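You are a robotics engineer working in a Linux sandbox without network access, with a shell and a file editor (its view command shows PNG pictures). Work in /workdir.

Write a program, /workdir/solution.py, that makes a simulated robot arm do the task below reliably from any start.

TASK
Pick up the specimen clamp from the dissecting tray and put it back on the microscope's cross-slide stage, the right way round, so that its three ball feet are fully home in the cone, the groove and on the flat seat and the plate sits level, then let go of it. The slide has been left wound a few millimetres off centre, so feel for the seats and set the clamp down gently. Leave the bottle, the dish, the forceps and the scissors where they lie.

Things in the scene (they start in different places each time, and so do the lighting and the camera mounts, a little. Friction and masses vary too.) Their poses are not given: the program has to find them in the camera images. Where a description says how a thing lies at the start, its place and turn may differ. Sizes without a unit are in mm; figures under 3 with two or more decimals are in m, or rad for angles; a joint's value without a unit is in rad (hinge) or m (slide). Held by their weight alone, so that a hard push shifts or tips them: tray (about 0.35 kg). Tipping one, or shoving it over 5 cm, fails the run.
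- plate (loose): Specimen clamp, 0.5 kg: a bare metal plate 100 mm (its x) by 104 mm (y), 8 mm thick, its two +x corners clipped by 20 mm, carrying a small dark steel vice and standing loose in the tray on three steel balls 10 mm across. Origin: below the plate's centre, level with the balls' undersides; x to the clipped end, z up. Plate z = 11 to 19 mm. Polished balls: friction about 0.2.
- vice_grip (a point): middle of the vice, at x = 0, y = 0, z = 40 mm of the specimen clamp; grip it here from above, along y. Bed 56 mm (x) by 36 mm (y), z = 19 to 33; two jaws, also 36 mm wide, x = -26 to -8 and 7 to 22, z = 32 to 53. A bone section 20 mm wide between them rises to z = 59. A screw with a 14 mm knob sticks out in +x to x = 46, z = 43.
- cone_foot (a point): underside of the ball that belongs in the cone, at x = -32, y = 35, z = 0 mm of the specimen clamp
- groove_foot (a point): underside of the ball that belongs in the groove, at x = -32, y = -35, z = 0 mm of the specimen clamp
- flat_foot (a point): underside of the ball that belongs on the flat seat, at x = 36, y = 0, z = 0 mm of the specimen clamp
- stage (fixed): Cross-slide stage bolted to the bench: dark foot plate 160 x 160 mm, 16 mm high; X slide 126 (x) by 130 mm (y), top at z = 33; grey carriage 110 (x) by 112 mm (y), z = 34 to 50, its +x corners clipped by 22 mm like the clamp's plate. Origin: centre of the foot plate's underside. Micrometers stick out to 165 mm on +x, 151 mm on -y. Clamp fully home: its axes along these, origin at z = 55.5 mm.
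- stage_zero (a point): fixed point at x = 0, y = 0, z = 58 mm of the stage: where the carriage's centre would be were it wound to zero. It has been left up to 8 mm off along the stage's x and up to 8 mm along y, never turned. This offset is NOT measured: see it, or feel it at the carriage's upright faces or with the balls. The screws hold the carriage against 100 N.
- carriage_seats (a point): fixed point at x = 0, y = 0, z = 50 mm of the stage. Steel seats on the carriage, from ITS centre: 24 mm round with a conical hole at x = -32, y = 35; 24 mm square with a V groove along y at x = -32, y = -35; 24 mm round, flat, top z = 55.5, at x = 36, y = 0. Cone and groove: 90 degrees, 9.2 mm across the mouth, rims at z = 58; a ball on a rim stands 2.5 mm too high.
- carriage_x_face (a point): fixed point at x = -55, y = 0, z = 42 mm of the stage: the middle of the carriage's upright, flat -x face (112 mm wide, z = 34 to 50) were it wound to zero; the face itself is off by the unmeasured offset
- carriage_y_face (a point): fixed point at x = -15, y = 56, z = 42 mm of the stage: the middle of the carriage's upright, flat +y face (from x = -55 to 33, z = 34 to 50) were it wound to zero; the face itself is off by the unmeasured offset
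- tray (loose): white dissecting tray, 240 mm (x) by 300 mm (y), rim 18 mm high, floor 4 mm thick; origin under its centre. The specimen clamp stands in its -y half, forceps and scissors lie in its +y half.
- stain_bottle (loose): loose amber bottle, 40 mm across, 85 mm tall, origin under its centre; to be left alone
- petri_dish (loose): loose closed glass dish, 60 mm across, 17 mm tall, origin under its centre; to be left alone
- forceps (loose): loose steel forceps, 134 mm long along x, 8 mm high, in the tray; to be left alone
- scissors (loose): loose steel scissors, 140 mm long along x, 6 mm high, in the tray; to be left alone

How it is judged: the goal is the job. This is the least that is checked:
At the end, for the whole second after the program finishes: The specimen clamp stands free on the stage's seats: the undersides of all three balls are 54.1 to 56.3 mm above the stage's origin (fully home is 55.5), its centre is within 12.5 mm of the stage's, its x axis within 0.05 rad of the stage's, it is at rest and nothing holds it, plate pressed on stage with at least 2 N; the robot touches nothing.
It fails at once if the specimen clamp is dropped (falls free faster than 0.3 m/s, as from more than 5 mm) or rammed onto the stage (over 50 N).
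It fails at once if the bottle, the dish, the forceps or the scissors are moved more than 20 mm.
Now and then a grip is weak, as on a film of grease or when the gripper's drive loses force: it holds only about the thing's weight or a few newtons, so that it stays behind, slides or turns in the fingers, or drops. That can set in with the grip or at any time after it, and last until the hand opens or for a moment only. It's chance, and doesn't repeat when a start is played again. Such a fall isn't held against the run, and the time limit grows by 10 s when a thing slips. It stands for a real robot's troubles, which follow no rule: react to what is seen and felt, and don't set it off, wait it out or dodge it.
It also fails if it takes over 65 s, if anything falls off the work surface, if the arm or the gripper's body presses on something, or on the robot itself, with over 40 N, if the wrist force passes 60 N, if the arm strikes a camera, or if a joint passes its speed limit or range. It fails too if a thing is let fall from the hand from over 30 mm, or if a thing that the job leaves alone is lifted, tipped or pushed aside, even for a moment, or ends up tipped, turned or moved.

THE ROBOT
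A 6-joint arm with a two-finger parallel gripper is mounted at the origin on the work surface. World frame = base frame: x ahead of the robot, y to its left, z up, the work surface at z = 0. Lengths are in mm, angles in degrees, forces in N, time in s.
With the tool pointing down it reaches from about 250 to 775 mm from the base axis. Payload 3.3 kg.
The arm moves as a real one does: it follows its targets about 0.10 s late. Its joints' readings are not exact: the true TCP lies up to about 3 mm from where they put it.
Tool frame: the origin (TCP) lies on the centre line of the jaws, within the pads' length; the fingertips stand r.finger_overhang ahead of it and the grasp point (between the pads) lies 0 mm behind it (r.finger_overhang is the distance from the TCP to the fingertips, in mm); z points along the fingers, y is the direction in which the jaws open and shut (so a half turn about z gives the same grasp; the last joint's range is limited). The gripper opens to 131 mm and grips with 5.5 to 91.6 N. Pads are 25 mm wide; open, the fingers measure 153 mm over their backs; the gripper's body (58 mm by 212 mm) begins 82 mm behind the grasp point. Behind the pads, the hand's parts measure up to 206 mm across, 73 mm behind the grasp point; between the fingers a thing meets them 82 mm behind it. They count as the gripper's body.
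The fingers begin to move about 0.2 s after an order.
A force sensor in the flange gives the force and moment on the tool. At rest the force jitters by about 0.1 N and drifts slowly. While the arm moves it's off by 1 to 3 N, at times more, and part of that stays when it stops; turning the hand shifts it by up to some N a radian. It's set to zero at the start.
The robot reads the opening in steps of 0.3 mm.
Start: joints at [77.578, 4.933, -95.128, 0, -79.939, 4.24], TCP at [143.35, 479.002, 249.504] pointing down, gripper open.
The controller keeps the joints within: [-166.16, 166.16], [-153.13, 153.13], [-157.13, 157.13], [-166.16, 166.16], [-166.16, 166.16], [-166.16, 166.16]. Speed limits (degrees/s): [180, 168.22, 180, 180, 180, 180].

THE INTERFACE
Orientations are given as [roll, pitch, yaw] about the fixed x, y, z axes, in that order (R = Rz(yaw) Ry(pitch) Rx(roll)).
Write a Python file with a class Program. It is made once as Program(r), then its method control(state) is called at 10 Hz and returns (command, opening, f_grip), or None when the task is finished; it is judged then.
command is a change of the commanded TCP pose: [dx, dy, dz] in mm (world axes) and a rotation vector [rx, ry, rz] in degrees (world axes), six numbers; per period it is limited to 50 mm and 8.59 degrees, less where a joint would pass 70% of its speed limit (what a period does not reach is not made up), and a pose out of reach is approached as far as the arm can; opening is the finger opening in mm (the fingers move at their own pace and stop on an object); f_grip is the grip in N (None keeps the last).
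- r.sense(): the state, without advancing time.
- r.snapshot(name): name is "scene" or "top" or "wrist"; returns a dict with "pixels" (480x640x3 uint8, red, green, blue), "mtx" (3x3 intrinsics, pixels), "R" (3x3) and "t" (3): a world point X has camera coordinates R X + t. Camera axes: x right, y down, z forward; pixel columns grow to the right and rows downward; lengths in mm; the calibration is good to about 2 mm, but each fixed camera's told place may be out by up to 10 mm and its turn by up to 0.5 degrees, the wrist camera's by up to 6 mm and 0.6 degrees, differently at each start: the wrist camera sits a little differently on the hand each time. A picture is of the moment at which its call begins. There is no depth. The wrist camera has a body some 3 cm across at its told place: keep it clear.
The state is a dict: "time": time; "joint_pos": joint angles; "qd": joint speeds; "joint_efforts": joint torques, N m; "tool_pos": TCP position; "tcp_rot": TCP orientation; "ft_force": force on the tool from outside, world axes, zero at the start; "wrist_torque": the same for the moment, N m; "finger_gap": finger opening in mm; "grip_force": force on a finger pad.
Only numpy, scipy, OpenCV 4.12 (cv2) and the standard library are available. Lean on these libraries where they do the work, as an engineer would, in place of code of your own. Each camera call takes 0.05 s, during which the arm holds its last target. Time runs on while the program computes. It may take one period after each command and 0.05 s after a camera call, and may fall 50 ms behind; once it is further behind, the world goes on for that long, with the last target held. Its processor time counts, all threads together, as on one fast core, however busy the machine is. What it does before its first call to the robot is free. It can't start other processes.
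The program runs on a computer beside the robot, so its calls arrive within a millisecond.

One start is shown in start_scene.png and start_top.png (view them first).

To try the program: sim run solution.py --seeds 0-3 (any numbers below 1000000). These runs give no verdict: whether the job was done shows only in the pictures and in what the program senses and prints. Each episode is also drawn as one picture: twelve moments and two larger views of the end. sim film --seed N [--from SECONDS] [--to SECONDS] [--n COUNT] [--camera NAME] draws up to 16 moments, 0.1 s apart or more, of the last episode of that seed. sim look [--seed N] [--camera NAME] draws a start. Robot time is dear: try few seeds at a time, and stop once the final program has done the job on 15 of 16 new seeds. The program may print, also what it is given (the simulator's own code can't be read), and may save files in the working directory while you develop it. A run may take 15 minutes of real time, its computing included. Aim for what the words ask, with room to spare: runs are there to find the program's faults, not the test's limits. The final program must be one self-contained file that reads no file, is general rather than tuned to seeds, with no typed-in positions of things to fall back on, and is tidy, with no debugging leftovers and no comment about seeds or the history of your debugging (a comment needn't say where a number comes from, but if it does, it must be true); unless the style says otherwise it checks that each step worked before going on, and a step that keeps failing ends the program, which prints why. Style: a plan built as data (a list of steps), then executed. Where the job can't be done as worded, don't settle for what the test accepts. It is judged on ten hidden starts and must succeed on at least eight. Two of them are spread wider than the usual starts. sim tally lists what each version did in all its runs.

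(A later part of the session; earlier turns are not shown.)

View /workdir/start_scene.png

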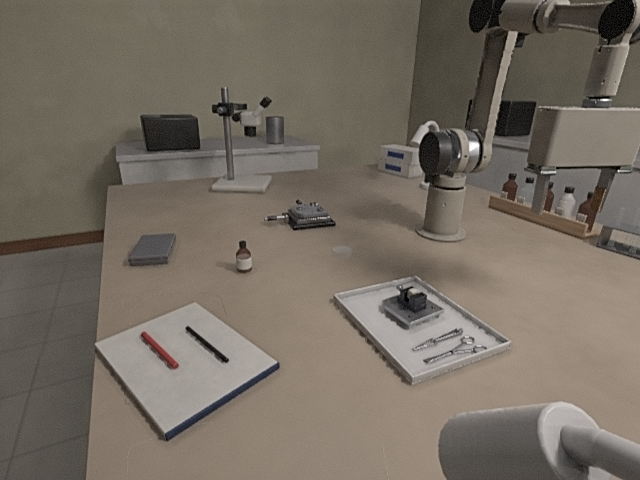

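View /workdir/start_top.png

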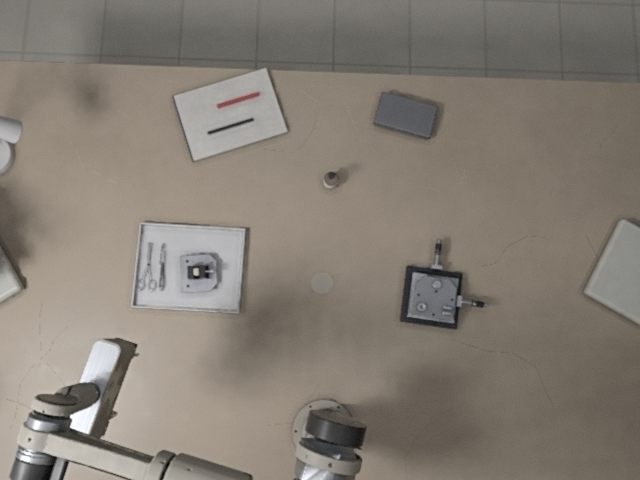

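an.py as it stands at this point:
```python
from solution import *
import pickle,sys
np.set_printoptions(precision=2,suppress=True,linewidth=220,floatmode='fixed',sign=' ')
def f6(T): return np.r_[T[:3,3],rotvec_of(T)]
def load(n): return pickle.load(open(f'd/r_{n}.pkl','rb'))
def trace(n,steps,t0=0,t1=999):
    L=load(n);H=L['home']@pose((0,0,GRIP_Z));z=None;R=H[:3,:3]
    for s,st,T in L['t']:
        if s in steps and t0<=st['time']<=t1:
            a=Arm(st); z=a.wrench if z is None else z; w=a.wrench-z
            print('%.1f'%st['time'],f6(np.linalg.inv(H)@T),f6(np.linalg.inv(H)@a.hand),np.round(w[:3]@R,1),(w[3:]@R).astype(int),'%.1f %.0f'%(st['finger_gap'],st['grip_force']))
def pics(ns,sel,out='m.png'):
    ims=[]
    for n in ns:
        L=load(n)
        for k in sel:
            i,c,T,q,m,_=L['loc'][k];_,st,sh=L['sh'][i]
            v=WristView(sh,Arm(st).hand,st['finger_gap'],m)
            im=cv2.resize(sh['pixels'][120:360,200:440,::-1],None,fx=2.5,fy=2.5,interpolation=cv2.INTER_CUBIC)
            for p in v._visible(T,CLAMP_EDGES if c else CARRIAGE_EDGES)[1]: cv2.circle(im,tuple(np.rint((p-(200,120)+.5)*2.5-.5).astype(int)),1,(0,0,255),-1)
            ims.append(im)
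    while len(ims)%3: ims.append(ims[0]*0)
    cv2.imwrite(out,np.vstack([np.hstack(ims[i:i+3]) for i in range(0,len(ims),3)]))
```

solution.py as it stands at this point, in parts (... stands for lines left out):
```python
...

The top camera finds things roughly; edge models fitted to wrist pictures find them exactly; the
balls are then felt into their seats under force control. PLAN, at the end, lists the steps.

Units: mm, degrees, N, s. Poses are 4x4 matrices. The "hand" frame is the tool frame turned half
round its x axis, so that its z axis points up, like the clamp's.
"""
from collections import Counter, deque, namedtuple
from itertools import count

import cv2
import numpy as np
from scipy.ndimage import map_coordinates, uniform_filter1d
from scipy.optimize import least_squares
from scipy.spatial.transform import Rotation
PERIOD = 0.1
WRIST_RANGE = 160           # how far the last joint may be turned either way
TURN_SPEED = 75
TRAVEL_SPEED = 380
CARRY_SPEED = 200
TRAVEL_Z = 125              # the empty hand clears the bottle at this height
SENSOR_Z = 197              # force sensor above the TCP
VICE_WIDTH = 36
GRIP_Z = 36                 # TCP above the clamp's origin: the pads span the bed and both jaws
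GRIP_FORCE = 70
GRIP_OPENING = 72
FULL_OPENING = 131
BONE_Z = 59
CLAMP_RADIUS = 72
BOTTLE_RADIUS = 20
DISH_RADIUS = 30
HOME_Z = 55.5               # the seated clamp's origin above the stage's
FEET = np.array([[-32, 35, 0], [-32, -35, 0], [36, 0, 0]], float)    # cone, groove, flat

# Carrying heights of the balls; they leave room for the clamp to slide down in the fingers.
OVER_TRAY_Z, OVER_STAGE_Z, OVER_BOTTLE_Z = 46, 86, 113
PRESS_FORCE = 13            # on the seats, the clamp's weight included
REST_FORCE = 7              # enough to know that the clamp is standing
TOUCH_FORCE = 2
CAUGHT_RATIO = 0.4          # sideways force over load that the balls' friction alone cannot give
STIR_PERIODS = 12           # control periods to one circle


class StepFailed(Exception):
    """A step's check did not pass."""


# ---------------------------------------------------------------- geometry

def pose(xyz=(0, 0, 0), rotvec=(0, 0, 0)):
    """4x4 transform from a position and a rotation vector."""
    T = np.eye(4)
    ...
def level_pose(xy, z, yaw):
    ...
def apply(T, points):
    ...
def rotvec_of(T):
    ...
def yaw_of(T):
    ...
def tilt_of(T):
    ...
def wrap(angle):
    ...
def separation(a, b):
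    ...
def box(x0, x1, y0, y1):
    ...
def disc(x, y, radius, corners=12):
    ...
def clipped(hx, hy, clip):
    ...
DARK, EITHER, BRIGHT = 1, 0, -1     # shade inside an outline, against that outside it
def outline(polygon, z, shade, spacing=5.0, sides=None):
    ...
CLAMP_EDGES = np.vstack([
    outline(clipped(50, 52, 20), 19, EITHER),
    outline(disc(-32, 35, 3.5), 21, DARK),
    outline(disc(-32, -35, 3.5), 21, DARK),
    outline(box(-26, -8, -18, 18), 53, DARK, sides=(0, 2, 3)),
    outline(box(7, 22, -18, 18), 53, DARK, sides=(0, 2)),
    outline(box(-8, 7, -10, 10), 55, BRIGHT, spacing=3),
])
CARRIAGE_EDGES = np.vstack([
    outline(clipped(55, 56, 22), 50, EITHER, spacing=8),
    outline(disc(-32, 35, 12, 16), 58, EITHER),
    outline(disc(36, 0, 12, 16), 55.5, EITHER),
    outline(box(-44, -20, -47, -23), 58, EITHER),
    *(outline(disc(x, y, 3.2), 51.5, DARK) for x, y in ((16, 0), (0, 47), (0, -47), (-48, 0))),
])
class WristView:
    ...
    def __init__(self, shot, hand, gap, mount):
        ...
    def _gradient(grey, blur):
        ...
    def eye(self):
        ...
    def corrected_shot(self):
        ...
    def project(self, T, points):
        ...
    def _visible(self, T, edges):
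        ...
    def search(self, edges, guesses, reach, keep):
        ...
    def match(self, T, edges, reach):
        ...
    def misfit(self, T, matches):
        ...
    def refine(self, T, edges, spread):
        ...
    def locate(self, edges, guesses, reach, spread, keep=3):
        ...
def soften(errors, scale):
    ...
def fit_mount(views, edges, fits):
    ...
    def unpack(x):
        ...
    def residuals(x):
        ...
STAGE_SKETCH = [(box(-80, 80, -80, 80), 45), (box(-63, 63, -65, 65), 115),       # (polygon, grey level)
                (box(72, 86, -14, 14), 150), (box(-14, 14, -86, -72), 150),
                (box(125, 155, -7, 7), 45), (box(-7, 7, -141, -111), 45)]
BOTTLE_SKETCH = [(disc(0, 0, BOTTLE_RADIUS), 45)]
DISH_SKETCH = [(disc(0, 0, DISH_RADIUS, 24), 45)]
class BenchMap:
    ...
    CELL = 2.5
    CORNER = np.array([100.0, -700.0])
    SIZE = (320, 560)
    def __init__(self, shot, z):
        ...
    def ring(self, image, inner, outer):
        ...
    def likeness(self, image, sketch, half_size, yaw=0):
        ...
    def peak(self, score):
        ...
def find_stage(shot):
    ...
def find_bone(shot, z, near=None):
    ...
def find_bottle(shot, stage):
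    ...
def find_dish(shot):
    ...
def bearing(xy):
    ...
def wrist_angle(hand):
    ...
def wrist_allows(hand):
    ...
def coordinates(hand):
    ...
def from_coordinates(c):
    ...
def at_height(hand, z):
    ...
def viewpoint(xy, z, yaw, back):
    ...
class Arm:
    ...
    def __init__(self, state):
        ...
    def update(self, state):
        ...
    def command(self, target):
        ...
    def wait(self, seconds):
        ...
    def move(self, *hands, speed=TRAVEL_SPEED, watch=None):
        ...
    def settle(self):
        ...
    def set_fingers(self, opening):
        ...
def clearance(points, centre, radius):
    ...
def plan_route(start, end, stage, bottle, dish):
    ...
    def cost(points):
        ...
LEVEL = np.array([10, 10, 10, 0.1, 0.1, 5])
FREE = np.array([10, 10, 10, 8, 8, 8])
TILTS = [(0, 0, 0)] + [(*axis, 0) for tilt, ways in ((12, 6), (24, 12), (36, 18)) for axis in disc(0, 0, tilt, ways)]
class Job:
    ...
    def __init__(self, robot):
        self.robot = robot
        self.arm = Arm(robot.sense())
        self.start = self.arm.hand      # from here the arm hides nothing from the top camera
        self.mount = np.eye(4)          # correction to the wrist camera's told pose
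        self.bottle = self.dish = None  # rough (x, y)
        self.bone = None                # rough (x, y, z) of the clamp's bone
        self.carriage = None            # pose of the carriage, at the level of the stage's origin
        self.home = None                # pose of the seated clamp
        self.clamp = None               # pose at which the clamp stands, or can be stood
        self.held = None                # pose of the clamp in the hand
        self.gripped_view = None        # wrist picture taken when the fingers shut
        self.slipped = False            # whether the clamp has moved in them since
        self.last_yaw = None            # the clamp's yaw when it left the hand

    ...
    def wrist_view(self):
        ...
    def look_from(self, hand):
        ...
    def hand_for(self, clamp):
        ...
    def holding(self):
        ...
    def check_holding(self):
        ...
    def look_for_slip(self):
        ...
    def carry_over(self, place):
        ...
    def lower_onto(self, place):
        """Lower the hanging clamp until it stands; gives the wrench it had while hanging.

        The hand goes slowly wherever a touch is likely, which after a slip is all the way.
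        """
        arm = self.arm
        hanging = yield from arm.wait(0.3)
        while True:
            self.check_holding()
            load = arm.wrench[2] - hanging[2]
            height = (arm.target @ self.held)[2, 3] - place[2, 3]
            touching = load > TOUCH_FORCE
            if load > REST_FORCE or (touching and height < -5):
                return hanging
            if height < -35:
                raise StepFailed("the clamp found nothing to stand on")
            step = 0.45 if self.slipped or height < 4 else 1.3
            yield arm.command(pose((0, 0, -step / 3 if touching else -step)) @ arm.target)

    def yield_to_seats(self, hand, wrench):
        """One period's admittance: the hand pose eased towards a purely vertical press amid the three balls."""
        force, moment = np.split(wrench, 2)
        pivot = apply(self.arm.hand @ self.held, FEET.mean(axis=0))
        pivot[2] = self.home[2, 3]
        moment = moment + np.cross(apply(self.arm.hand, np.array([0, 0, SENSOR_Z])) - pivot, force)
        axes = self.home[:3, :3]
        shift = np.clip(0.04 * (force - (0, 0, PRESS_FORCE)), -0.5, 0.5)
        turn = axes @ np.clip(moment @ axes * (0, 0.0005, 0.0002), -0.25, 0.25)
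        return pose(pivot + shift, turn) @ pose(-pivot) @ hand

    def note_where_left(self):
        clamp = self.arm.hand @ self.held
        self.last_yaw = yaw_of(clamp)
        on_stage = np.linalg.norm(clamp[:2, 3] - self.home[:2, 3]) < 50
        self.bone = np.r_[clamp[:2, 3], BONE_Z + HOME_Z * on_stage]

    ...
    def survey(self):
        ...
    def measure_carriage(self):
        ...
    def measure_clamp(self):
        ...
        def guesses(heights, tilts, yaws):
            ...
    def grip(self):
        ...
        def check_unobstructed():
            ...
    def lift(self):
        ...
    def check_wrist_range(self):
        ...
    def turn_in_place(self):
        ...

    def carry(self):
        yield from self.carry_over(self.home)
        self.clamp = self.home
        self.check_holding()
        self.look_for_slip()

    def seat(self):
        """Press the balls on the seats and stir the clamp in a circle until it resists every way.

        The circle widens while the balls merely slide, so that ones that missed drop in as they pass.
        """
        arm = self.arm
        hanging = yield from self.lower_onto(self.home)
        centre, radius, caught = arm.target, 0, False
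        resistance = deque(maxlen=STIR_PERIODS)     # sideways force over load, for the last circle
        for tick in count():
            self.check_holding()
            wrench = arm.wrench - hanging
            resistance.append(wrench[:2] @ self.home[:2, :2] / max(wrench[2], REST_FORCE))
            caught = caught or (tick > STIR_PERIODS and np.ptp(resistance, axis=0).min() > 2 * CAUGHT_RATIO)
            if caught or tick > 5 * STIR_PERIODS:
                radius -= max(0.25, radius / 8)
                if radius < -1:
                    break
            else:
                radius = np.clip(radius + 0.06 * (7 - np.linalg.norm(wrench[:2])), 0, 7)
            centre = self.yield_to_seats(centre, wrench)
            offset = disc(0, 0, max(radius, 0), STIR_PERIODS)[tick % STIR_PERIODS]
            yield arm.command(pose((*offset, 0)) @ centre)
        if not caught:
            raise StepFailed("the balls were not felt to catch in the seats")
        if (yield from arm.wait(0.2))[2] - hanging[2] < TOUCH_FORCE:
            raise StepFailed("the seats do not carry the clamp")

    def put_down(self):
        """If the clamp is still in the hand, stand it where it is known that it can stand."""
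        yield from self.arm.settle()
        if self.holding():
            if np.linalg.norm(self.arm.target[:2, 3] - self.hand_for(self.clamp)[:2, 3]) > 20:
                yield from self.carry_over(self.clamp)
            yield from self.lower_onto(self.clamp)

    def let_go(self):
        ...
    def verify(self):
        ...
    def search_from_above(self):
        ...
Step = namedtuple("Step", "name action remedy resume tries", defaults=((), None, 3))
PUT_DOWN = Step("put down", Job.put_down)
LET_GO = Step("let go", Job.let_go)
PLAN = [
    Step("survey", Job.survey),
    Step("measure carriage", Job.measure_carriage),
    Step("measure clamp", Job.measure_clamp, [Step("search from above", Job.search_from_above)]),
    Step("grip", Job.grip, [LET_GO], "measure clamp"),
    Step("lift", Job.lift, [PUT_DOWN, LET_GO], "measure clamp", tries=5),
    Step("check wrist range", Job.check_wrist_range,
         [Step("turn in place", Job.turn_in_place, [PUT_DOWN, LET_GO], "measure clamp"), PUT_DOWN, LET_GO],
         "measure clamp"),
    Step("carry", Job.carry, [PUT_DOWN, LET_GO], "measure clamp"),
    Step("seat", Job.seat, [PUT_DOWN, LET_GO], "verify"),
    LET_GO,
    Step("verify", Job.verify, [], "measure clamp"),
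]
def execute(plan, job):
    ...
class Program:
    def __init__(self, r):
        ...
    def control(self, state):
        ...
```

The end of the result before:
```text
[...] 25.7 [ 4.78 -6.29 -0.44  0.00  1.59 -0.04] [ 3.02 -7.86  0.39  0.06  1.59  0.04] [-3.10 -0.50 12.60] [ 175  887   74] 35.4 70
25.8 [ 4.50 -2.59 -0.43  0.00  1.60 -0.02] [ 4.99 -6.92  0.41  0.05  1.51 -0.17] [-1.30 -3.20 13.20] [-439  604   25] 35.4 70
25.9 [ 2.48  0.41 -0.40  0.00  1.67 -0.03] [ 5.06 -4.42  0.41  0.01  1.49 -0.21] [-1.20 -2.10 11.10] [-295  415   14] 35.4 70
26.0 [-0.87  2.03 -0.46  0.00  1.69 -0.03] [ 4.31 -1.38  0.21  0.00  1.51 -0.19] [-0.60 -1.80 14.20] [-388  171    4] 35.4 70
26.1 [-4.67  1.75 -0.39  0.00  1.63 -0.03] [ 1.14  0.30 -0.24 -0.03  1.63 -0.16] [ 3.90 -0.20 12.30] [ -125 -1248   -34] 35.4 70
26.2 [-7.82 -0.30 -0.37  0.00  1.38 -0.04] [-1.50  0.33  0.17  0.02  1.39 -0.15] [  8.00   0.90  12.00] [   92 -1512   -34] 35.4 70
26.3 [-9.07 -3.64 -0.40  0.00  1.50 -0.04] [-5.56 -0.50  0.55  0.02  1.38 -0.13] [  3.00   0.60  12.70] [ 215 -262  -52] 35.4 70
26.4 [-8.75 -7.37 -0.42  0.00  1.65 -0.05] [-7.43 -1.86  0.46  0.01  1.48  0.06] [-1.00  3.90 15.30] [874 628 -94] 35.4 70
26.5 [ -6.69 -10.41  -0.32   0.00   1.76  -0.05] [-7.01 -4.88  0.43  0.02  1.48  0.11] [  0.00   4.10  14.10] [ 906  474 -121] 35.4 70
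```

```bash
cd /workdir; cat > ed.py <<'E'
s=open('solution.py').read()
def rep(a,b):
    global s
    assert s.count(a)==1,a
    s=s.replace(a,b)
def between(a,b,new):
    global s
    i=s.index(a);j=s.index(b,i);s=s[:i]+new+s[j:]
def save(): open('solution.py','w').write(s)
E
python3 - <<'E'
from ed import *
between("    def yield_to_seats","    def note_where_left",'''    def press(self, stroke=(0, 0, 0)):
        """One period's command: yield towards a purely vertical press amid the three balls, and add a stroke."""
        arm = self.arm
        force, moment = np.split(arm.wrench - self.hanging, 2)
        pivot = np.r_[apply(arm.hand @ self.held, FEET.mean(axis=0))[:2], self.home[2, 3]]
        moment = moment + np.cross(apply(arm.hand, np.array([0, 0, SENSOR_Z])) - pivot, force)
        axes = self.home[:3, :3]
        shift = np.clip(0.04 * (force - (0, 0, PRESS_FORCE)), -0.5, 0.5) + stroke
        turn = axes @ np.clip(moment @ axes * (0, 0.0005, 0.0002), -0.25, 0.25)
        return arm.command(pose(pivot + shift, turn) @ pose(-pivot) @ arm.target)

    def feel_for_wall(self, direction, origin):
        """Slide the pressed clamp one way; whether a seat's wall stopped it within reach of the origin."""
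        for _ in range(30):
            self.check_holding()
            force = (self.arm.wrench - self.hanging)[:3]
            resistance = -force @ direction / max(force[2], REST_FORCE)
            if resistance > WALL_RESISTANCE:
                return True
            if (self.arm.hand[:3, 3] - origin) @ direction > FEEL_REACH:
                break
            yield self.press(direction * min(1.2 - 1.5 * resistance, 1.5))
        return False

    def centre_between_walls(self, direction):
        """Stroke to and fro until two strokes running meet a wall, then go midway; whether they did."""
        origin, last_wall = self.arm.hand[:3, 3], None
        for sign in (1, -1, 1):
            met = yield from self.feel_for_wall(sign * direction, origin)
            here = self.arm.target[:3, 3] @ direction
            if met and last_wall is not None:
                yield self.press(direction * (last_wall - here) / 2)
                return True
            last_wall = here if met else None
        for _ in range(6):
            yield self.press(direction * (origin @ direction - here) / 6)
        return False

''')
between("    def seat(self)","    def put_down",'''    def seat(self):
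        """Stand the balls on the seats, and centre them by feel: across the groove, then along it."""
        yield from self.lower_onto(self.home)
        for name, direction in zip("xy", self.home[:3, :2].T):
            if not (yield from self.centre_between_walls(direction)):
                raise StepFailed(f"the seats' walls were not felt along {name}")
        for _ in range(5):
            yield self.press()
        if self.arm.wrench[2] - self.hanging[2] < TOUCH_FORCE:
            raise StepFailed("the seats do not carry the clamp")

''')
rep("until it stands; gives the wrench it had while hanging.","until it stands.")
rep("        hanging = yield from arm.wait(0.3)","        self.hanging = yield from arm.wait(0.3)")
rep("arm.wrench[2] - hanging[2]","arm.wrench[2] - self.hanging[2]")
rep("                return hanging","                return")
rep("        self.last_yaw = None ","        self.hanging = None             # the wrench while the clamp hung free\n        self.last_yaw = None ")
between("CAUGHT_RATIO =","\n\nclass StepFailed","""WALL_RESISTANCE = 0.42      # sideways force over load: more than the balls' friction can give
FEEL_REACH = 7              # how far either way the seats are felt for
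""")
rep("from collections import Counter, deque, namedtuple\nfrom itertools import count","from collections import Counter, namedtuple")
save()
E
sed -i 's/(-3,-4.5,0)/(5,-2.5,0)/' off.txt
cat solution.py harness.txt > dev.py; sim run dev.py --seeds 4-5 | grep -v 'loc q'; cat solution.py off.txt harness.txt > dev_off.py; sim run dev_off.py --seeds 19| grep -v 'loc q'
python3 -c "
from an import *
trace(60187,['seat'],20.2,28.5)" | cut -c1-125
```

```text
seed 4: ran (28.37 s, 0.28 s of it while the program computed)
  peaks (forces smoothed over 0.04 s; joint_speed as a share of its limit): {'wrist_N': 21.97, 'joint_speed': 0.44}
  printed:
    0.0 survey
       bottle [677.5 -25. ] dish [427.5  40. ]
    0.4 measure carriage
    7.7 measure clamp
    9.9 grip
    13.6 lift
    14.6 check wrist range
    14.6 carry
       slipped False
    18.3 seat
       peak load 25 at [-0.09 -0.21 -1.45  0.04 -0.28  0.14]
    24.8 let go
    26.2 verify
    The clamp is home: its balls are seen within 0.7 mm of their seats.
    end d/r_71413.pkl mount [ 1.49 -2.12  5.12  0.1  -0.16  0.1 ] max j6 95
seed 5: ran (27.84 s, 0.24 s of it while the program computed)
  peaks (forces smoothed over 0.04 s; joint_speed as a share of its limit): {'wrist_N': 27.26, 'joint_speed': 0.44}
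  printed:
    0.0 survey
       bottle [662.5 -22.5] dish [535. -40.]
    0.4 measure carriage
    6.7 measure clamp
    8.7 grip
    13.8 lift
    14.7 check wrist range
    14.7 carry
       slipped False
    18.3 seat
       peak load 31 at [ 0.69 -0.95 -0.41  0.12  0.09 -0.32]
    24.3 let go
    25.7 verify
    The clamp is home: its balls are seen within 0.6 mm of their seats.
    end d/r_67284.pkl mount [ 2.42 -4.12  1.99  0.27  0.04  0.67] max j6 109
seed 4 drawn, picture: /workdir/pics/film_13_4.png
seed 5 drawn, picture: /workdir/pics/film_13_5.png
2 run
seed 19: ran (30.37 s, 0.27 s of it while the program computed)
  peaks (forces smoothed over 0.04 s; joint_speed as a share of its limit): {'wrist_N': 8.35, 'joint_speed': 0.46}
  printed:
    0.0 survey
       bottle [675.   42.5] dish [430.  30.]
    0.3 measure carriage
    6.8 measure clamp
    8.6 grip
    12.7 lift
    13.7 check wrist range
    13.7 carry
       slipped False
    17.2 seat
       peak load 14 at [ 4.45 -0.69 -6.89  0.14  1.58 -0.2 ]
    Step 'seat' failed: the seats' walls were not felt along x. Recovering.
    26.0 put down
    26.8 let go
    28.2 verify
    The clamp is home: its balls are seen within 0.2 mm of their seats.
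    end d/r_60187.pkl mount [-0.23 -0.72  0.8  -0.07 -0.29  0.82] max j6 82
seed 19 drawn, picture: /workdir/pics/film_14_19.png
1 run
20.2 [ 5.00 -2.50  0.74  0.00  2.00 -0.00] [ 4.98 -2.28  1.54  0.01  1.95 -0.01] [ 0.00  0.00  0.00] [ 0  0  0] 35.4 70
20.3 [ 5.00 -2.50  0.29  0.00  2.00 -0.00] [ 5.00 -2.30  1.10  0.01  1.95 -0.01] [-0.60 -0.20  1.50] [  7  20   5] 35.4 70
20.4 [ 5.00 -2.50 -0.16  0.00  2.00 -0.00] [ 5.09 -2.24  0.97  0.01  1.94 -0.01] [-1.30  0.00  4.40] [ -7 187  -5] 35.4 70
20.5 [ 5.00 -2.50 -0.31  0.00  2.00 -0.00] [ 5.22 -2.25  0.92  0.01  1.92 -0.01] [-1.70  0.10  6.50] [-20 365  -8] 35.4 70
20.6 [ 5.00 -2.50 -0.46  0.00  2.00 -0.00] [ 5.27 -2.24  0.85  0.02  1.92 -0.01] [-2.20  0.30  8.20] [-19 501  -7] 35.4 70
20.7 [ 5.78 -2.48 -0.64 -0.00  1.97  0.00] [ 5.34 -2.25  0.76  0.01  1.91 -0.01] [-2.00 -0.60 12.20] [-112  471  -10] 35.4 70
20.8 [ 6.70 -2.50 -0.65  0.00  1.91 -0.00] [ 5.63 -2.21  0.14  0.02  1.89 -0.01] [-0.60 -1.00 12.90] [-264  165  -11] 35.4 70
20.9 [ 7.82 -2.53 -0.63  0.00  1.86 -0.01] [ 5.62 -2.16 -0.75  0.01  1.92  0.00] [ 0.40 -0.40 13.60] [-136   26  -35] 35.4 70
21.0 [ 9.12 -2.54 -0.60  0.00  1.84 -0.01] [ 5.94 -2.14 -1.38  0.00  1.96  0.01] [-2.40 -2.10 12.60] [-387  576  -10] 35.4 70
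21.1 [ 9.97 -2.63 -0.59  0.00  1.79 -0.02] [ 6.96 -1.90 -1.73  0.01  1.94  0.02] [-2.70 -0.90 12.30] [-148  689  -13] 35.4 70
21.2 [10.78 -2.66 -0.60  0.00  1.76 -0.03] [ 7.75 -1.74 -1.86  0.01  1.92  0.03] [-3.50 -0.40 12.00] [-111  706   -8] 35.7 70
21.3 [11.41 -2.66 -0.60  0.00  1.65 -0.03] [ 8.44 -1.60 -1.82  0.02  1.88  0.03] [-2.20 -0.60 11.60] [-124  563    9] 35.7 70
21.4 [12.30 -2.68 -0.64  0.00  1.63 -0.03] [ 8.69 -1.57 -1.82  0.02  1.87  0.03] [-2.20 -0.60 11.50] [-122  610    0] 35.7 70
21.5 [13.19 -2.70 -0.69  0.00  1.63 -0.03] [ 9.54 -1.43 -1.84  0.03  1.83  0.04] [-2.80 -0.50 11.40] [-114  575    0] 35.7 70
21.6 [13.94 -2.71 -0.72  0.00  1.54 -0.03] [10.58 -1.25 -1.89  0.04  1.79  0.05] [-2.60 -0.30 11.50] [   3  550   13] 35.7 70
21.7 [14.73 -2.72 -0.76  0.00  1.47 -0.03] [11.14 -1.28 -1.88  0.05  1.76  0.03] [-2.40 -0.70 11.80] [-19 557   3] 35.7 70
21.8 [15.56 -2.74 -0.78  0.00  1.42 -0.03] [11.76 -1.27 -1.92  0.06  1.71  0.02] [-2.50 -0.80 11.10] [-64 573   1] 35.7 70
21.9 [16.36 -2.77 -0.84  0.00  1.37 -0.03] [12.63 -1.23 -1.90  0.07  1.65  0.02] [-1.90 -0.80 11.60] [-72 566  -1] 35.7 70
22.0 [14.91 -2.79 -0.88  0.00  1.38 -0.03] [13.21 -1.18 -1.98  0.08  1.60  0.01] [-1.70 -1.10 11.90] [-149  519    4] 35.7 70
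22.1 [13.51 -2.83 -0.92  0.00  1.40 -0.04] [13.55 -1.10 -2.01  0.09  1.54  0.01] [-1.70 -1.00 11.20] [-148  505    3] 35.7 70
22.2 [12.09 -2.86 -0.99  0.00  1.41 -0.04] [13.62 -1.12 -2.65  0.10  1.46  0.02] [  1.70   0.70  11.80] [ 185 -192  -17] 35.7
22.3 [11.27 -2.83 -1.03  0.00  1.47 -0.04] [12.75 -1.34 -2.98  0.10  1.44  0.02] [  2.50   0.20  12.00] [  47 -406    7] 35.7
22.4 [10.55 -2.81 -1.07  0.00  1.50 -0.03] [11.93 -1.51 -2.96  0.09  1.48  0.01] [ 2.50 -0.00 12.10] [  59 -382   11] 35.7 70
22.5 [ 9.83 -2.81 -1.10  0.00  1.54 -0.03] [11.34 -1.62 -2.95  0.09  1.50  0.01] [  2.30   0.20  11.60] [  62 -403    4] 35.7
22.6 [ 9.08 -2.79 -1.15  0.00  1.56 -0.03] [10.63 -1.77 -2.99  0.08  1.54  0.02] [ 2.50 -0.30 11.80] [  67 -418   12] 35.7 70
22.7 [ 8.38 -2.80 -1.19  0.00  1.59 -0.03] [ 9.83 -1.94 -2.98  0.07  1.58  0.02] [ 2.50 -0.20 11.70] [  68 -404    0] 35.7 70
22.8 [ 7.67 -2.80 -1.23  0.00  1.63 -0.03] [ 9.08 -2.09 -3.01  0.07  1.61  0.01] [  2.50   0.80  12.10] [  71 -383   -6] 35.7
22.9 [ 6.97 -2.76 -1.27  0.00  1.67 -0.02] [ 8.42 -2.23 -3.08  0.06  1.65  0.01] [  2.00   0.50  12.40] [  69 -324   -1] 35.7
23.0 [ 6.14 -2.73 -1.28  0.00  1.68 -0.02] [ 7.68 -2.33 -3.15  0.05  1.69  0.02] [  2.20   0.80  12.20] [ 115 -260  -23] 35.7
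23.1 [ 5.40 -2.69 -1.32  0.00  1.75 -0.02] [ 6.68 -2.56 -3.29  0.04  1.75  0.00] [  1.60   0.50  11.80] [ 147 -136  -30] 35.7
23.2 [ 4.55 -2.66 -1.36  0.00  1.80 -0.02] [ 5.99 -2.67 -3.43  0.03  1.79 -0.00] [  1.10   0.90  11.20] [207 -67 -43] 35.7 70
23.3 [ 3.62 -2.62 -1.43  0.00  1.85 -0.03] [ 5.24 -2.85 -3.58  0.02  1.83 -0.02] [  0.50   1.30  10.80] [292 -42 -57] 35.7 70
23.4 [ 2.57 -2.56 -1.51  0.00  1.84 -0.04] [ 4.12 -3.01 -3.85  0.01  1.90 -0.04] [ 1.40  1.80  9.30] [ 546 -168  -85] 35.7 70
23.5 [ 1.75 -2.48 -1.65  0.00  1.88 -0.05] [ 2.58 -3.34 -3.84 -0.00  1.97 -0.11] [ 1.90  1.40  5.60] [ 508 -301  -89] 35.7 70
23.6 [ 1.16 -2.42 -1.95  0.00  1.94 -0.06] [ 1.34 -3.61 -3.60 -0.01  2.01 -0.14] [ 1.50  0.90  2.50] [ 285 -140  -67] 35.7 70
23.7 [ 0.51 -2.38 -2.38  0.00  2.07 -0.07] [ 0.80 -3.62 -3.40 -0.02  2.02 -0.15] [ 0.80  0.00  1.50] [ 71 -55 -15] 35.7 70
23.8 [-0.32 -2.37 -2.85  0.00  2.17 -0.07] [ 0.65 -3.19 -3.35 -0.02  2.02 -0.12] [ 0.80 -0.50  0.80] [ 56 -53 -18] 35.7 70
23.9 [-1.18 -2.38 -3.34  0.00  2.26 -0.07] [ 0.31 -2.77 -3.38 -0.02  2.03 -0.09] [ 1.00 -0.30  0.90] [ 58 -87 -21] 35.7 70
24.0 [-1.96 -2.39 -3.83  0.00  2.37 -0.08] [-0.11 -2.55 -3.37 -0.02  2.05 -0.06] [ 1.80 -0.00  1.70] [  70 -228    2] 35.7 70
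24.1 [-2.55 -2.38 -4.30  0.00  2.49 -0.08] [-0.98 -2.52 -3.29 -0.05  2.18 -0.04] [ 1.70 -0.20  2.60] [  22 -167    3] 35.7 70
24.2 [-3.14 -2.39 -4.72  0.00  2.62 -0.08] [-1.81 -2.40 -3.27 -0.03  2.31 -0.06] [ 1.40 -0.60  3.70] [ -61 -147   11] 35.7 70
24.3 [-1.52 -2.40 -5.10  0.00  2.72 -0.07] [-2.68 -2.31 -3.24 -0.02  2.46 -0.08] [ 1.80  0.10  4.10] [ -68 -162    9] 35.7 70
24.4 [ 0.14 -2.39 -5.47  0.00  2.85 -0.07] [-3.10 -2.22 -3.34 -0.03  2.67 -0.08] [-1.10 -0.90  6.00] [-149  285  -11] 35.7 70
24.5 [ 1.15 -2.42 -5.74  0.00  2.85 -0.08] [-1.00 -1.62 -3.57 -0.02  2.76 -0.02] [-1.50 -0.70 10.20] [-78 367   0] 35.7 70
24.6 [ 2.11 -2.44 -5.83  0.00  2.79 -0.08] [ 1.07 -1.14 -4.22  0.00  2.72 -0.00] [ 0.30  0.30  8.60] [126 -96 -42] 35.7 70
24.7 [ 3.43 -2.43 -5.99  0.00  2.74 -0.08] [ 1.86 -0.83 -4.92  0.02  2.74  0.00] [ 1.10  0.50  7.60] [ 354 -122 -110] 35.7 70
24.8 [ 4.99 -2.40 -6.20  0.00  2.77 -0.10] [ 2.70 -0.59 -5.38  0.03  2.77  0.00] [-3.60  0.10 10.50] [  42  792 -141] 35.7 70
24.9 [ 5.57 -2.40 -6.27  0.00  2.70 -0.13] [ 3.77 -0.38 -5.77  0.01  2.81  0.01] [-3.60 -1.30 11.10] [-335  828  -83] 35.7 70
25.0 [ 6.18 -2.44 -6.32  0.00  2.63 -0.15] [ 4.20 -0.33 -5.94  0.02  2.80  0.01] [-4.20 -1.90 11.70] [-472  837  -59] 35.7 70
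25.1 [ 6.67 -2.52 -6.34  0.00  2.49 -0.17] [ 4.20 -0.33 -5.97  0.01  2.81  0.01] [-4.30 -1.80 11.80] [-429  915  -50] 35.7 70
25.2 [ 7.16 -2.59 -6.35  0.00  2.38 -0.19] [ 4.20 -0.33 -5.96  0.02  2.81  0.01] [-4.40 -1.70 11.60] [-425  911  -45] 35.7 70
25.3 [ 7.63 -2.65 -6.36  0.00  2.26 -0.20] [ 4.23 -0.33 -5.92  0.01  2.80  0.01] [-4.30 -1.80 11.90] [-435  913  -53] 35.7 70
25.4 [ 8.12 -2.72 -6.37  0.00  2.14 -0.22] [ 4.66 -0.24 -5.97  0.03  2.73  0.01] [-6.00 -1.80 10.80] [-421 1205  -26] 35.7 70
25.5 [ 7.34 -2.79 -6.41  0.01  2.00 -0.23] [ 5.52 -0.06 -6.04  0.06  2.58 -0.02] [-6.00 -2.00 11.50] [-463 1140  -10] 35.7 70
25.6 [ 6.55 -2.86 -6.42  0.01  1.81 -0.24] [ 6.46 -0.01 -6.76  0.09  2.32 -0.05] [-2.20 -1.10 12.40] [-337  412   -7] 35.7 70
25.7 [ 5.94 -2.90 -6.41  0.01  1.70 -0.24] [ 6.01 -0.12 -7.07  0.12  2.13 -0.10] [-0.60 -1.30 10.70] [-222   46   -5] 35.7 70
25.8 [ 5.41 -2.95 -6.47  0.01  1.60 -0.25] [ 5.79 -0.29 -7.10  0.14  1.94 -0.14] [ 0.90 -1.00  9.20] [   4 -136  -39] 35.7 70
25.9 [ 4.98 -2.98 -6.62  0.01  1.60 -0.26] [ 5.62 -0.57 -7.05  0.14  1.72 -0.18] [ 2.70  1.10  7.20] [ 358 -562  -88] 35.7 70
26.0 [ 4.64 -2.93 -6.84  0.01  1.61 -0.27] [ 5.45 -0.78 -6.91  0.14  1.58 -0.20] [ 4.90  2.30  5.60] [  662 -1038  -115] 35.7
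```

```bash
cd /workdir; cat > drop.txt <<'E'
_Q=Program
class Program(_Q):
    n=0
    def control(s,st):
        o=_Q.control(s,st); j=s.job
        if o is not None and G['step']=='carry' and s.n<5:
            ds=np.linalg.norm(j.arm.hand[:2,3]-j.home[:2,3]); dc=np.linalg.norm(j.arm.hand[:2,3]-j.clamp[:2,3])
            if s.n or COND: s.n+=1; return o[0],38,o[2]
        elif s.n: s.n=9
        return o
E
for c in "6 dc>45" "10 ds<260" "12 ds<135" "14 ds<95"; do set -- $c; (cat solution.py harness.txt; sed "s/COND/$2/" drop.txt) > dev_drop.py; sim run dev_drop.py --seeds $1 | sed '3,9d' | cut -c1-150; done
```

```text
seed 6: ran (49.25 s, 1.55 s of it while the program computed)
  peaks (forces smoothed over 0.04 s; joint_speed as a share of its limit): {'wrist_N': 25.86, 'joint_speed': 0.43}
    6.6 measure clamp
        loc q0.80 w [469.04 225.68   0.06] tilt 1.2 hand [  51.8     2.69 -125.66    1.62   -0.11 -162.58]
    8.3 grip
        loc q0.81 w [468.34 225.52   1.45] tilt 0.0 hand [  29.27   -0.26 -110.02   -0.02   -0.01 -179.88]
    12.1 lift
    13.0 check wrist range
    Step 'check wrist range' failed: held this way round, the wrist cannot turn the clamp to suit the stage. Recovering.
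    13.0 turn in place
    14.1 put down
    16.3 let go
    18.0 measure clamp
        loc q0.74 w [468.97 226.66   5.17] tilt 1.2 hand [  50.08    0.55 -120.83    0.11   -1.89  179.55]
        loc q0.80 w [468.56 226.72   6.12] tilt 1.3 hand [  49.69    0.42 -119.88    1.31   -1.66  179.73]
    19.7 grip
        loc q0.86 w [468.22 226.15   5.8 ] tilt 0.0 hand [  30.1     0.86 -111.59   -0.02    0.02    0.04]
    25.5 lift
    26.4 check wrist range
    26.4 carry
       slipped False
    Step 'carry' failed: the vice is not between the fingers. Recovering.
    27.9 put down
    28.8 let go
    30.4 measure clamp
        loc q0.80 w [485.59 109.01   8.38] tilt 10.3 hand [ 124.69   66.14 -117.11    3.75    9.95   45.84]
        loc q0.70 w [487.57 104.78   7.43] tilt 17.3 hand [ 121.48   62.76 -118.05   -0.05   17.81   45.86]
    32.1 grip
        loc q0.82 w [486.77 109.38   9.45] tilt 10.4 hand [  29.19   -1.   -109.94   -0.86    0.88   -0.69]
    36.0 lift
    37.0 check wrist range
    37.0 carry
       slipped False
    39.9 seat
       peak load 29 at [ 0.63 -0.49 -0.16  0.14  0.19 -0.31]
    45.7 let go
    47.1 verify
        loc q0.84 w [ 623.19 -127.53   56.26] tilt 0.1 hand [ 30.33  -0.27 -85.2    0.07   0.16  -0.22] home [ 0.17 -0.24  0.24  0.01  0.02 -0.19]
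    The clamp is home: its balls are seen within 0.3 mm of their seats.
    end d/r_43344.pkl mount [ 2.19  0.42 -2.06 -0.06  0.04  0.28] max j6 125
seed 6 drawn, picture: /workdir/pics/film_15_6.png
1 run
seed 10: ran (37.82 s, 0.42 s of it while the program computed)
  peaks (forces smoothed over 0.04 s; joint_speed as a share of its limit): {'wrist_N': 28.43, 'joint_speed': 0.43}
    7.4 measure clamp
        loc q0.73 w [481.42 183.23   0.95] tilt 1.8 hand [  49.99   -4.64 -124.76   -2.02   -0.3   -80.44]
    9.5 grip
        loc q0.80 w [483.08 183.47   3.67] tilt 0.0 hand [  29.66    1.86 -108.62    0.04    0.07    0.32]
    14.0 lift
    15.0 check wrist range
    15.0 carry
       slipped False
    Step 'carry' failed: the vice is not between the fingers. Recovering.
    17.3 put down
    18.3 let go
    19.9 measure clamp
        loc q0.88 w [ 517.76 -107.02   -0.93] tilt 0.6 hand [  19.1    86.34 -127.15    0.16   -0.52  -17.9 ]
    21.0 grip
        loc q0.82 w [ 517.22 -107.     -2.49] tilt 0.0 hand [  30.16   -0.94 -113.02   -0.02    0.02   -0.01]
    24.7 lift
    25.6 check wrist range
    25.6 carry
       slipped False
    28.0 seat
       peak load 34 at [ 0.34 -0.41 -1.31  0.04 -0.39 -0.4 ]
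    34.3 let go
    35.7 verify
        loc q0.86 w [ 504.2  -276.46   53.63] tilt 0.1 hand [ 30.05  -0.96 -87.81   0.04   0.17  -0.17] home [ 0.1  -0.58 -0.98  0.    0.   -0.17]
    The clamp is home: its balls are seen within 0.5 mm of their seats.
    end d/r_43569.pkl mount [-2.09  1.31  3.98 -0.12 -0.25  0.26] max j6 120
seed 10 drawn, picture: /workdir/pics/film_16_10.png
1 run
seed 12: ran (56.15 s, 2.3 s of it while the program computed)
  peaks (forces smoothed over 0.04 s; joint_speed as a share of its limit): {'wrist_N': 6.5, 'joint_speed': 0.43}
    7.4 measure clamp
        loc q0.77 w [446.59 245.44   5.13] tilt 1.0 hand [  47.63   -5.23 -120.44    1.01    0.11  -81.32]
    9.6 grip
        loc q0.81 w [446.74 244.77   5.38] tilt 0.0 hand [  30.76    0.19 -111.1     0.02    0.08    0.18]
    14.2 lift
    Step 'lift' failed: the clamp slid in the fingers. Recovering.
    15.2 put down
    25.9 let go
    27.6 measure clamp
        loc q0.85 w [447.56 245.26   4.1 ] tilt 1.2 hand [  50.13    0.75 -121.08    0.8     1.01    0.1 ]
    28.4 grip
        loc q0.79 w [447.67 244.72   5.61] tilt 0.0 hand [  30.21    0.29 -109.84    0.05    0.1     0.39]
    31.6 lift
    32.6 check wrist range
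    32.6 carry
       slipped False
    Step 'carry' failed: the vice is not between the fingers. Recovering.
    36.0 put down
    36.6 let go
    38.2 measure clamp
        loc q0.33 w [ 680.97 -289.2    53.03] tilt 1.8 hand [ 125.71    2.06 -129.71    1.55   -0.72    2.56]
        loc q0.37 w [ 663.3  -320.7    14.94] tilt 35.7 hand [ 115.44  -32.59 -167.79  -30.8    18.23   -6.91]
    Step 'measure clamp' failed: the clamp's outline does not fit the picture. Recovering.
    39.8 search from above
    42.9 measure clamp
        loc q0.27 w [ 686.53 -328.14   21.69] tilt 4.6 hand [ -21.58  -25.53 -118.76   -5.12   -2.08 -114.08]
        loc q0.42 w [ 713.1  -318.63   53.9 ] tilt 36.6 hand [ -4.82 -48.26 -86.57 -28.36 -28.46 -83.02]
    Step 'measure clamp' failed: the clamp's outline does not fit the picture. Recovering.
    47.5 search from above
    50.9 measure clamp
        loc q0.26 w [ 685.98 -326.21   19.53] tilt 0.3 hand [ -20.79  -25.42 -120.76    0.28   -0.07 -113.33]
        loc q0.46 w [ 712.95 -319.37   52.03] tilt 36.7 hand [ -6.48 -49.29 -88.26 -28.66 -28.37 -82.57]
    Giving up: step 'measure clamp' failed 3 times: the clamp's outline does not fit the picture.
    end d/r_61550.pkl mount [ 0.2  -1.02 -2.16  0.15 -0.02  0.45] max j6 130
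seed 12 drawn, picture: /workdir/pics/film_17_12.png
1 run
seed 14: ran (35.62 s, 0.22 s of it while the program computed)
  peaks (forces smoothed over 0.04 s; joint_speed as a share of its limit): {'wrist_N': 14.01, 'joint_speed': 0.44}
    7.1 measure clamp
        loc q0.81 w [462.73 310.71   4.45] tilt 1.2 hand [  52.01   -7.55 -121.19    1.04   -0.34  -14.67]
    9.5 grip
        loc q0.86 w [462.39 310.44   3.33] tilt 0.0 hand [  29.82   -0.28 -112.18    0.06   -0.01    0.05]
    13.3 lift
    14.2 check wrist range
    14.2 carry
       slipped False
    Step 'carry' failed: the vice is not between the fingers. Recovering.
    18.3 put down
    18.4 let go
    20.0 measure clamp
        loc q0.88 w [ 482.56 -268.02   48.18] tilt 3.8 hand [  58.49   35.12 -133.86   -3.52   -1.18   -7.07]
    20.9 grip
        loc q0.58 w [ 481.94 -267.81   47.64] tilt 0.0 hand [  29.55    0.06 -111.9    -0.03    0.01   -0.98]
    24.4 lift
    25.3 check wrist range
    25.3 carry
       slipped False
    26.8 seat
       peak load 18 at [ 1.44  1.46  0.1   0.08  1.06 -0.24]
    32.1 let go
    33.5 verify
        loc q0.83 w [ 482.42 -304.98   54.49] tilt 0.1 hand [ 29.95  -0.47 -86.89   0.11   0.12  -0.08] home [-0.23 -0.49 -0.95  0.01  0.03 -0.11]
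    The clamp is home: its balls are seen within 0.5 mm of their seats.
    end d/r_51090.pkl mount [ 2.32  1.82  0.63  0.03 -0.07  0.43] max j6 134
seed 14 drawn, picture: /workdir/pics/film_18_14.png
1 run
```

```bash
cd /workdir; python3 -c "
from an import *
trace(61550,['lift','put down'],14,26)
L=load(61550);I=[s[2]['pixels'][...,::-1] for s in L['sh'][-5:-1]]
cv2.imwrite('m.png',np.vstack([np.hstack(I[:2]),np.hstack(I[2:])]))" | cut -c1-135 | awk 'NR%3==0'; sim film --seed 12 --from 35.4 --to 37 --n 12
```

View /workdir/m.png

```text
14.5 [-271.46  470.35  -44.45    0.01    0.03  -80.20] [-271.95  469.90  -49.42   -0.17   -0.01  -80.19] [ 1.40  0.30 -3.90] [ 123 -320
14.8 [-271.45  470.35  -38.45    0.01    0.03  -80.20] [-272.50  469.33  -40.49   -0.23   -0.00  -80.19] [-0.20 -0.70 -3.20] [-55 165 -
15.1 [-271.45  470.35  -38.45    0.01    0.03  -80.20] [-271.60  470.26  -38.21   -0.06   -0.02  -80.19] [-0.40 -1.10 -3.80] [-69 156 -
15.5 [-271.45  470.35  -38.45    0.01    0.03  -80.20] [-271.37  470.47  -38.00   -0.03   -0.02  -80.19] [-0.40 -1.30 -3.90] [-82 153 -
15.8 [-271.45  470.35  -38.90    0.01    0.03  -80.20] [-271.36  470.49  -37.99   -0.03   -0.02  -80.19] [-0.50 -1.00 -3.90] [-92 161 -
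16.1 [-271.45  470.35  -40.25    0.01    0.03  -80.20] [-271.36  470.48  -37.99   -0.03   -0.02  -80.19] [-0.60 -1.00 -4.00] [-88 152 -
16.4 [-271.45  470.35  -41.30    0.01    0.03  -80.20] [-270.70  471.18  -38.82    0.11   -0.03  -80.20] [-1.20 -1.10 -0.20] [-76 362 -
16.7 [-271.45  470.35  -41.75    0.01    0.03  -80.20] [-270.58  471.30  -40.24    0.08   -0.03  -80.20] [-1.10 -1.10  0.20] [-98 346 -
17.0 [-271.45  470.35  -42.20    0.01    0.03  -80.20] [-270.67  471.18  -41.15    0.09   -0.03  -80.20] [ 0.80 -0.30  0.10] [  44 -115
17.3 [-271.45  470.35  -42.65    0.01    0.03  -80.20] [-270.89  470.93  -41.83    0.06   -0.03  -80.20] [ 2.70 -0.20 -0.50] [ 137 -462
17.6 [-271.45  470.35  -43.10    0.01    0.03  -80.20] [-271.29  470.51  -42.47   -0.03   -0.02  -80.20] [ 2.50  0.10 -0.10] [  78 -445
17.9 [-271.45  470.35  -43.55    0.01    0.03  -80.20] [-271.30  470.51  -42.96   -0.03   -0.02  -80.20] [ 2.50 -0.50  0.10] [  74 -472
18.2 [-271.46  470.35  -44.00    0.01    0.03  -80.20] [-271.30  470.49  -43.43   -0.03   -0.02  -80.20] [ 2.40 -0.30 -0.10] [  81 -492
18.5 [-271.46  470.35  -44.45    0.01    0.03  -80.20] [-271.32  470.51  -43.87   -0.03   -0.02  -80.21] [ 2.20 -0.30  0.30] [  73 -510
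18.8 [-271.46  470.35  -44.90    0.01    0.03  -80.20] [-271.30  470.51  -44.32   -0.03   -0.02  -80.21] [ 2.90 -0.20  0.10] [  73 -495
19.1 [-271.46  470.35  -45.35    0.01    0.03  -80.20] [-271.33  470.47  -44.79   -0.03   -0.02  -80.21] [ 2.70 -0.20  0.40] [  75 -513
19.4 [-271.46  470.35  -45.80    0.01    0.03  -80.20] [-271.34  470.49  -45.24   -0.03   -0.02  -80.21] [ 3.00 -0.00  0.70] [  59 -507
19.7 [-271.46  470.35  -46.25    0.01    0.03  -80.20] [-271.32  470.48  -45.67   -0.03   -0.02  -80.21] [ 3.00  0.20  0.40] [  52 -507
20.0 [-271.46  470.35  -46.70    0.01    0.03  -80.20] [-271.33  470.48  -46.11   -0.03   -0.02  -80.21] [ 2.80  0.10  0.20] [  56 -516
20.3 [-271.46  470.35  -47.15    0.01    0.03  -80.20] [-271.33  470.49  -46.58   -0.03   -0.02  -80.21] [ 3.00  0.60  0.40] [  47 -517
20.6 [-271.46  470.35  -47.60    0.01    0.03  -80.20] [-271.31  470.50  -47.01   -0.03   -0.02  -80.21] [ 2.90  0.50  0.50] [  40 -515
20.9 [-271.46  470.35  -48.05    0.01    0.03  -80.20] [-271.30  470.49  -47.47   -0.03   -0.02  -80.21] [ 3.00  0.40  0.00] [  51 -511
21.2 [-271.46  470.35  -48.50    0.01    0.03  -80.20] [-271.45  470.53  -47.95   -0.03   -0.00  -80.22] [ 2.40  0.30 -0.20] [  46 -453
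21.5 [-271.46  470.35  -48.95    0.01    0.03  -80.20] [-271.44  470.54  -48.40   -0.03   -0.00  -80.22] [ 2.70  0.50 -0.20] [  50 -439
21.8 [-271.46  470.35  -49.40    0.01    0.03  -80.20] [-271.42  470.55  -48.83   -0.03   -0.00  -80.22] [ 2.20 -0.00  0.20] [  49 -433
22.1 [-271.46  470.35  -49.85    0.01    0.03  -80.20] [-271.43  470.54  -49.31   -0.03   -0.00  -80.22] [ 2.40  0.30  0.10] [  38 -409
22.4 [-271.46  470.35  -50.30    0.01    0.03  -80.20] [-271.43  470.55  -49.75   -0.03   -0.00  -80.22] [ 2.10  0.30 -0.10] [  29 -396
22.7 [-271.46  470.35  -50.75    0.01    0.03  -80.20] [-271.42  470.56  -50.19   -0.03   -0.00  -80.22] [ 2.30 -0.30 -0.10] [  44 -370
23.0 [-271.46  470.35  -51.20    0.01    0.03  -80.20] [-271.43  470.54  -50.65   -0.03    0.00  -80.22] [ 2.10 -0.20  0.10] [  49 -381
23.3 [-271.46  470.35  -51.65    0.01    0.03  -80.20] [-271.44  470.55  -51.11   -0.03   -0.00  -80.21] [ 2.20 -0.40  0.10] [  58 -374
23.6 [-271.46  470.35  -52.10    0.01    0.03  -80.20] [-271.44  470.55  -51.56   -0.03   -0.00  -80.21] [ 1.80 -0.30 -0.20] [  57 -371
23.9 [-271.46  470.35  -52.55    0.01    0.03  -80.20] [-271.44  470.56  -52.01   -0.03   -0.00  -80.22] [ 1.90 -0.10 -0.20] [  40 -341
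24.2 [-271.46  470.35  -53.00    0.01    0.03  -80.20] [-271.45  470.57  -52.45   -0.03   -0.00  -80.21] [ 2.20  0.10 -0.10] [  38 -335
24.5 [-271.46  470.35  -53.45    0.01    0.03  -80.20] [-271.43  470.56  -52.90   -0.03   -0.00  -80.21] [ 2.50 -0.30 -0.40] [  44 -337
24.8 [-271.46  470.35  -53.90    0.01    0.03  -80.20] [-271.43  470.57  -53.36   -0.03   -0.00  -80.21] [ 2.40  0.30  0.50] [  34 -346
25.1 [-271.46  470.35  -54.35    0.01    0.03  -80.20] [-271.43  470.57  -53.79   -0.03    0.00  -80.22] [ 2.30 -0.10  0.10] [  33 -338
25.4 [-271.46  470.35  -54.80    0.01    0.03  -80.20] [-271.41  470.58  -54.24   -0.03   -0.00  -80.21] [ 2.40 -0.20 -0.30] [  33 -333
25.7 [-271.46  470.35  -55.25    0.01    0.03  -80.20] [-271.40  470.56  -54.68   -0.03   -0.00  -80.22] [ 1.90  0.50 -0.00] [  29 -356
picture: /workdir/pics/part_0_12.png
```

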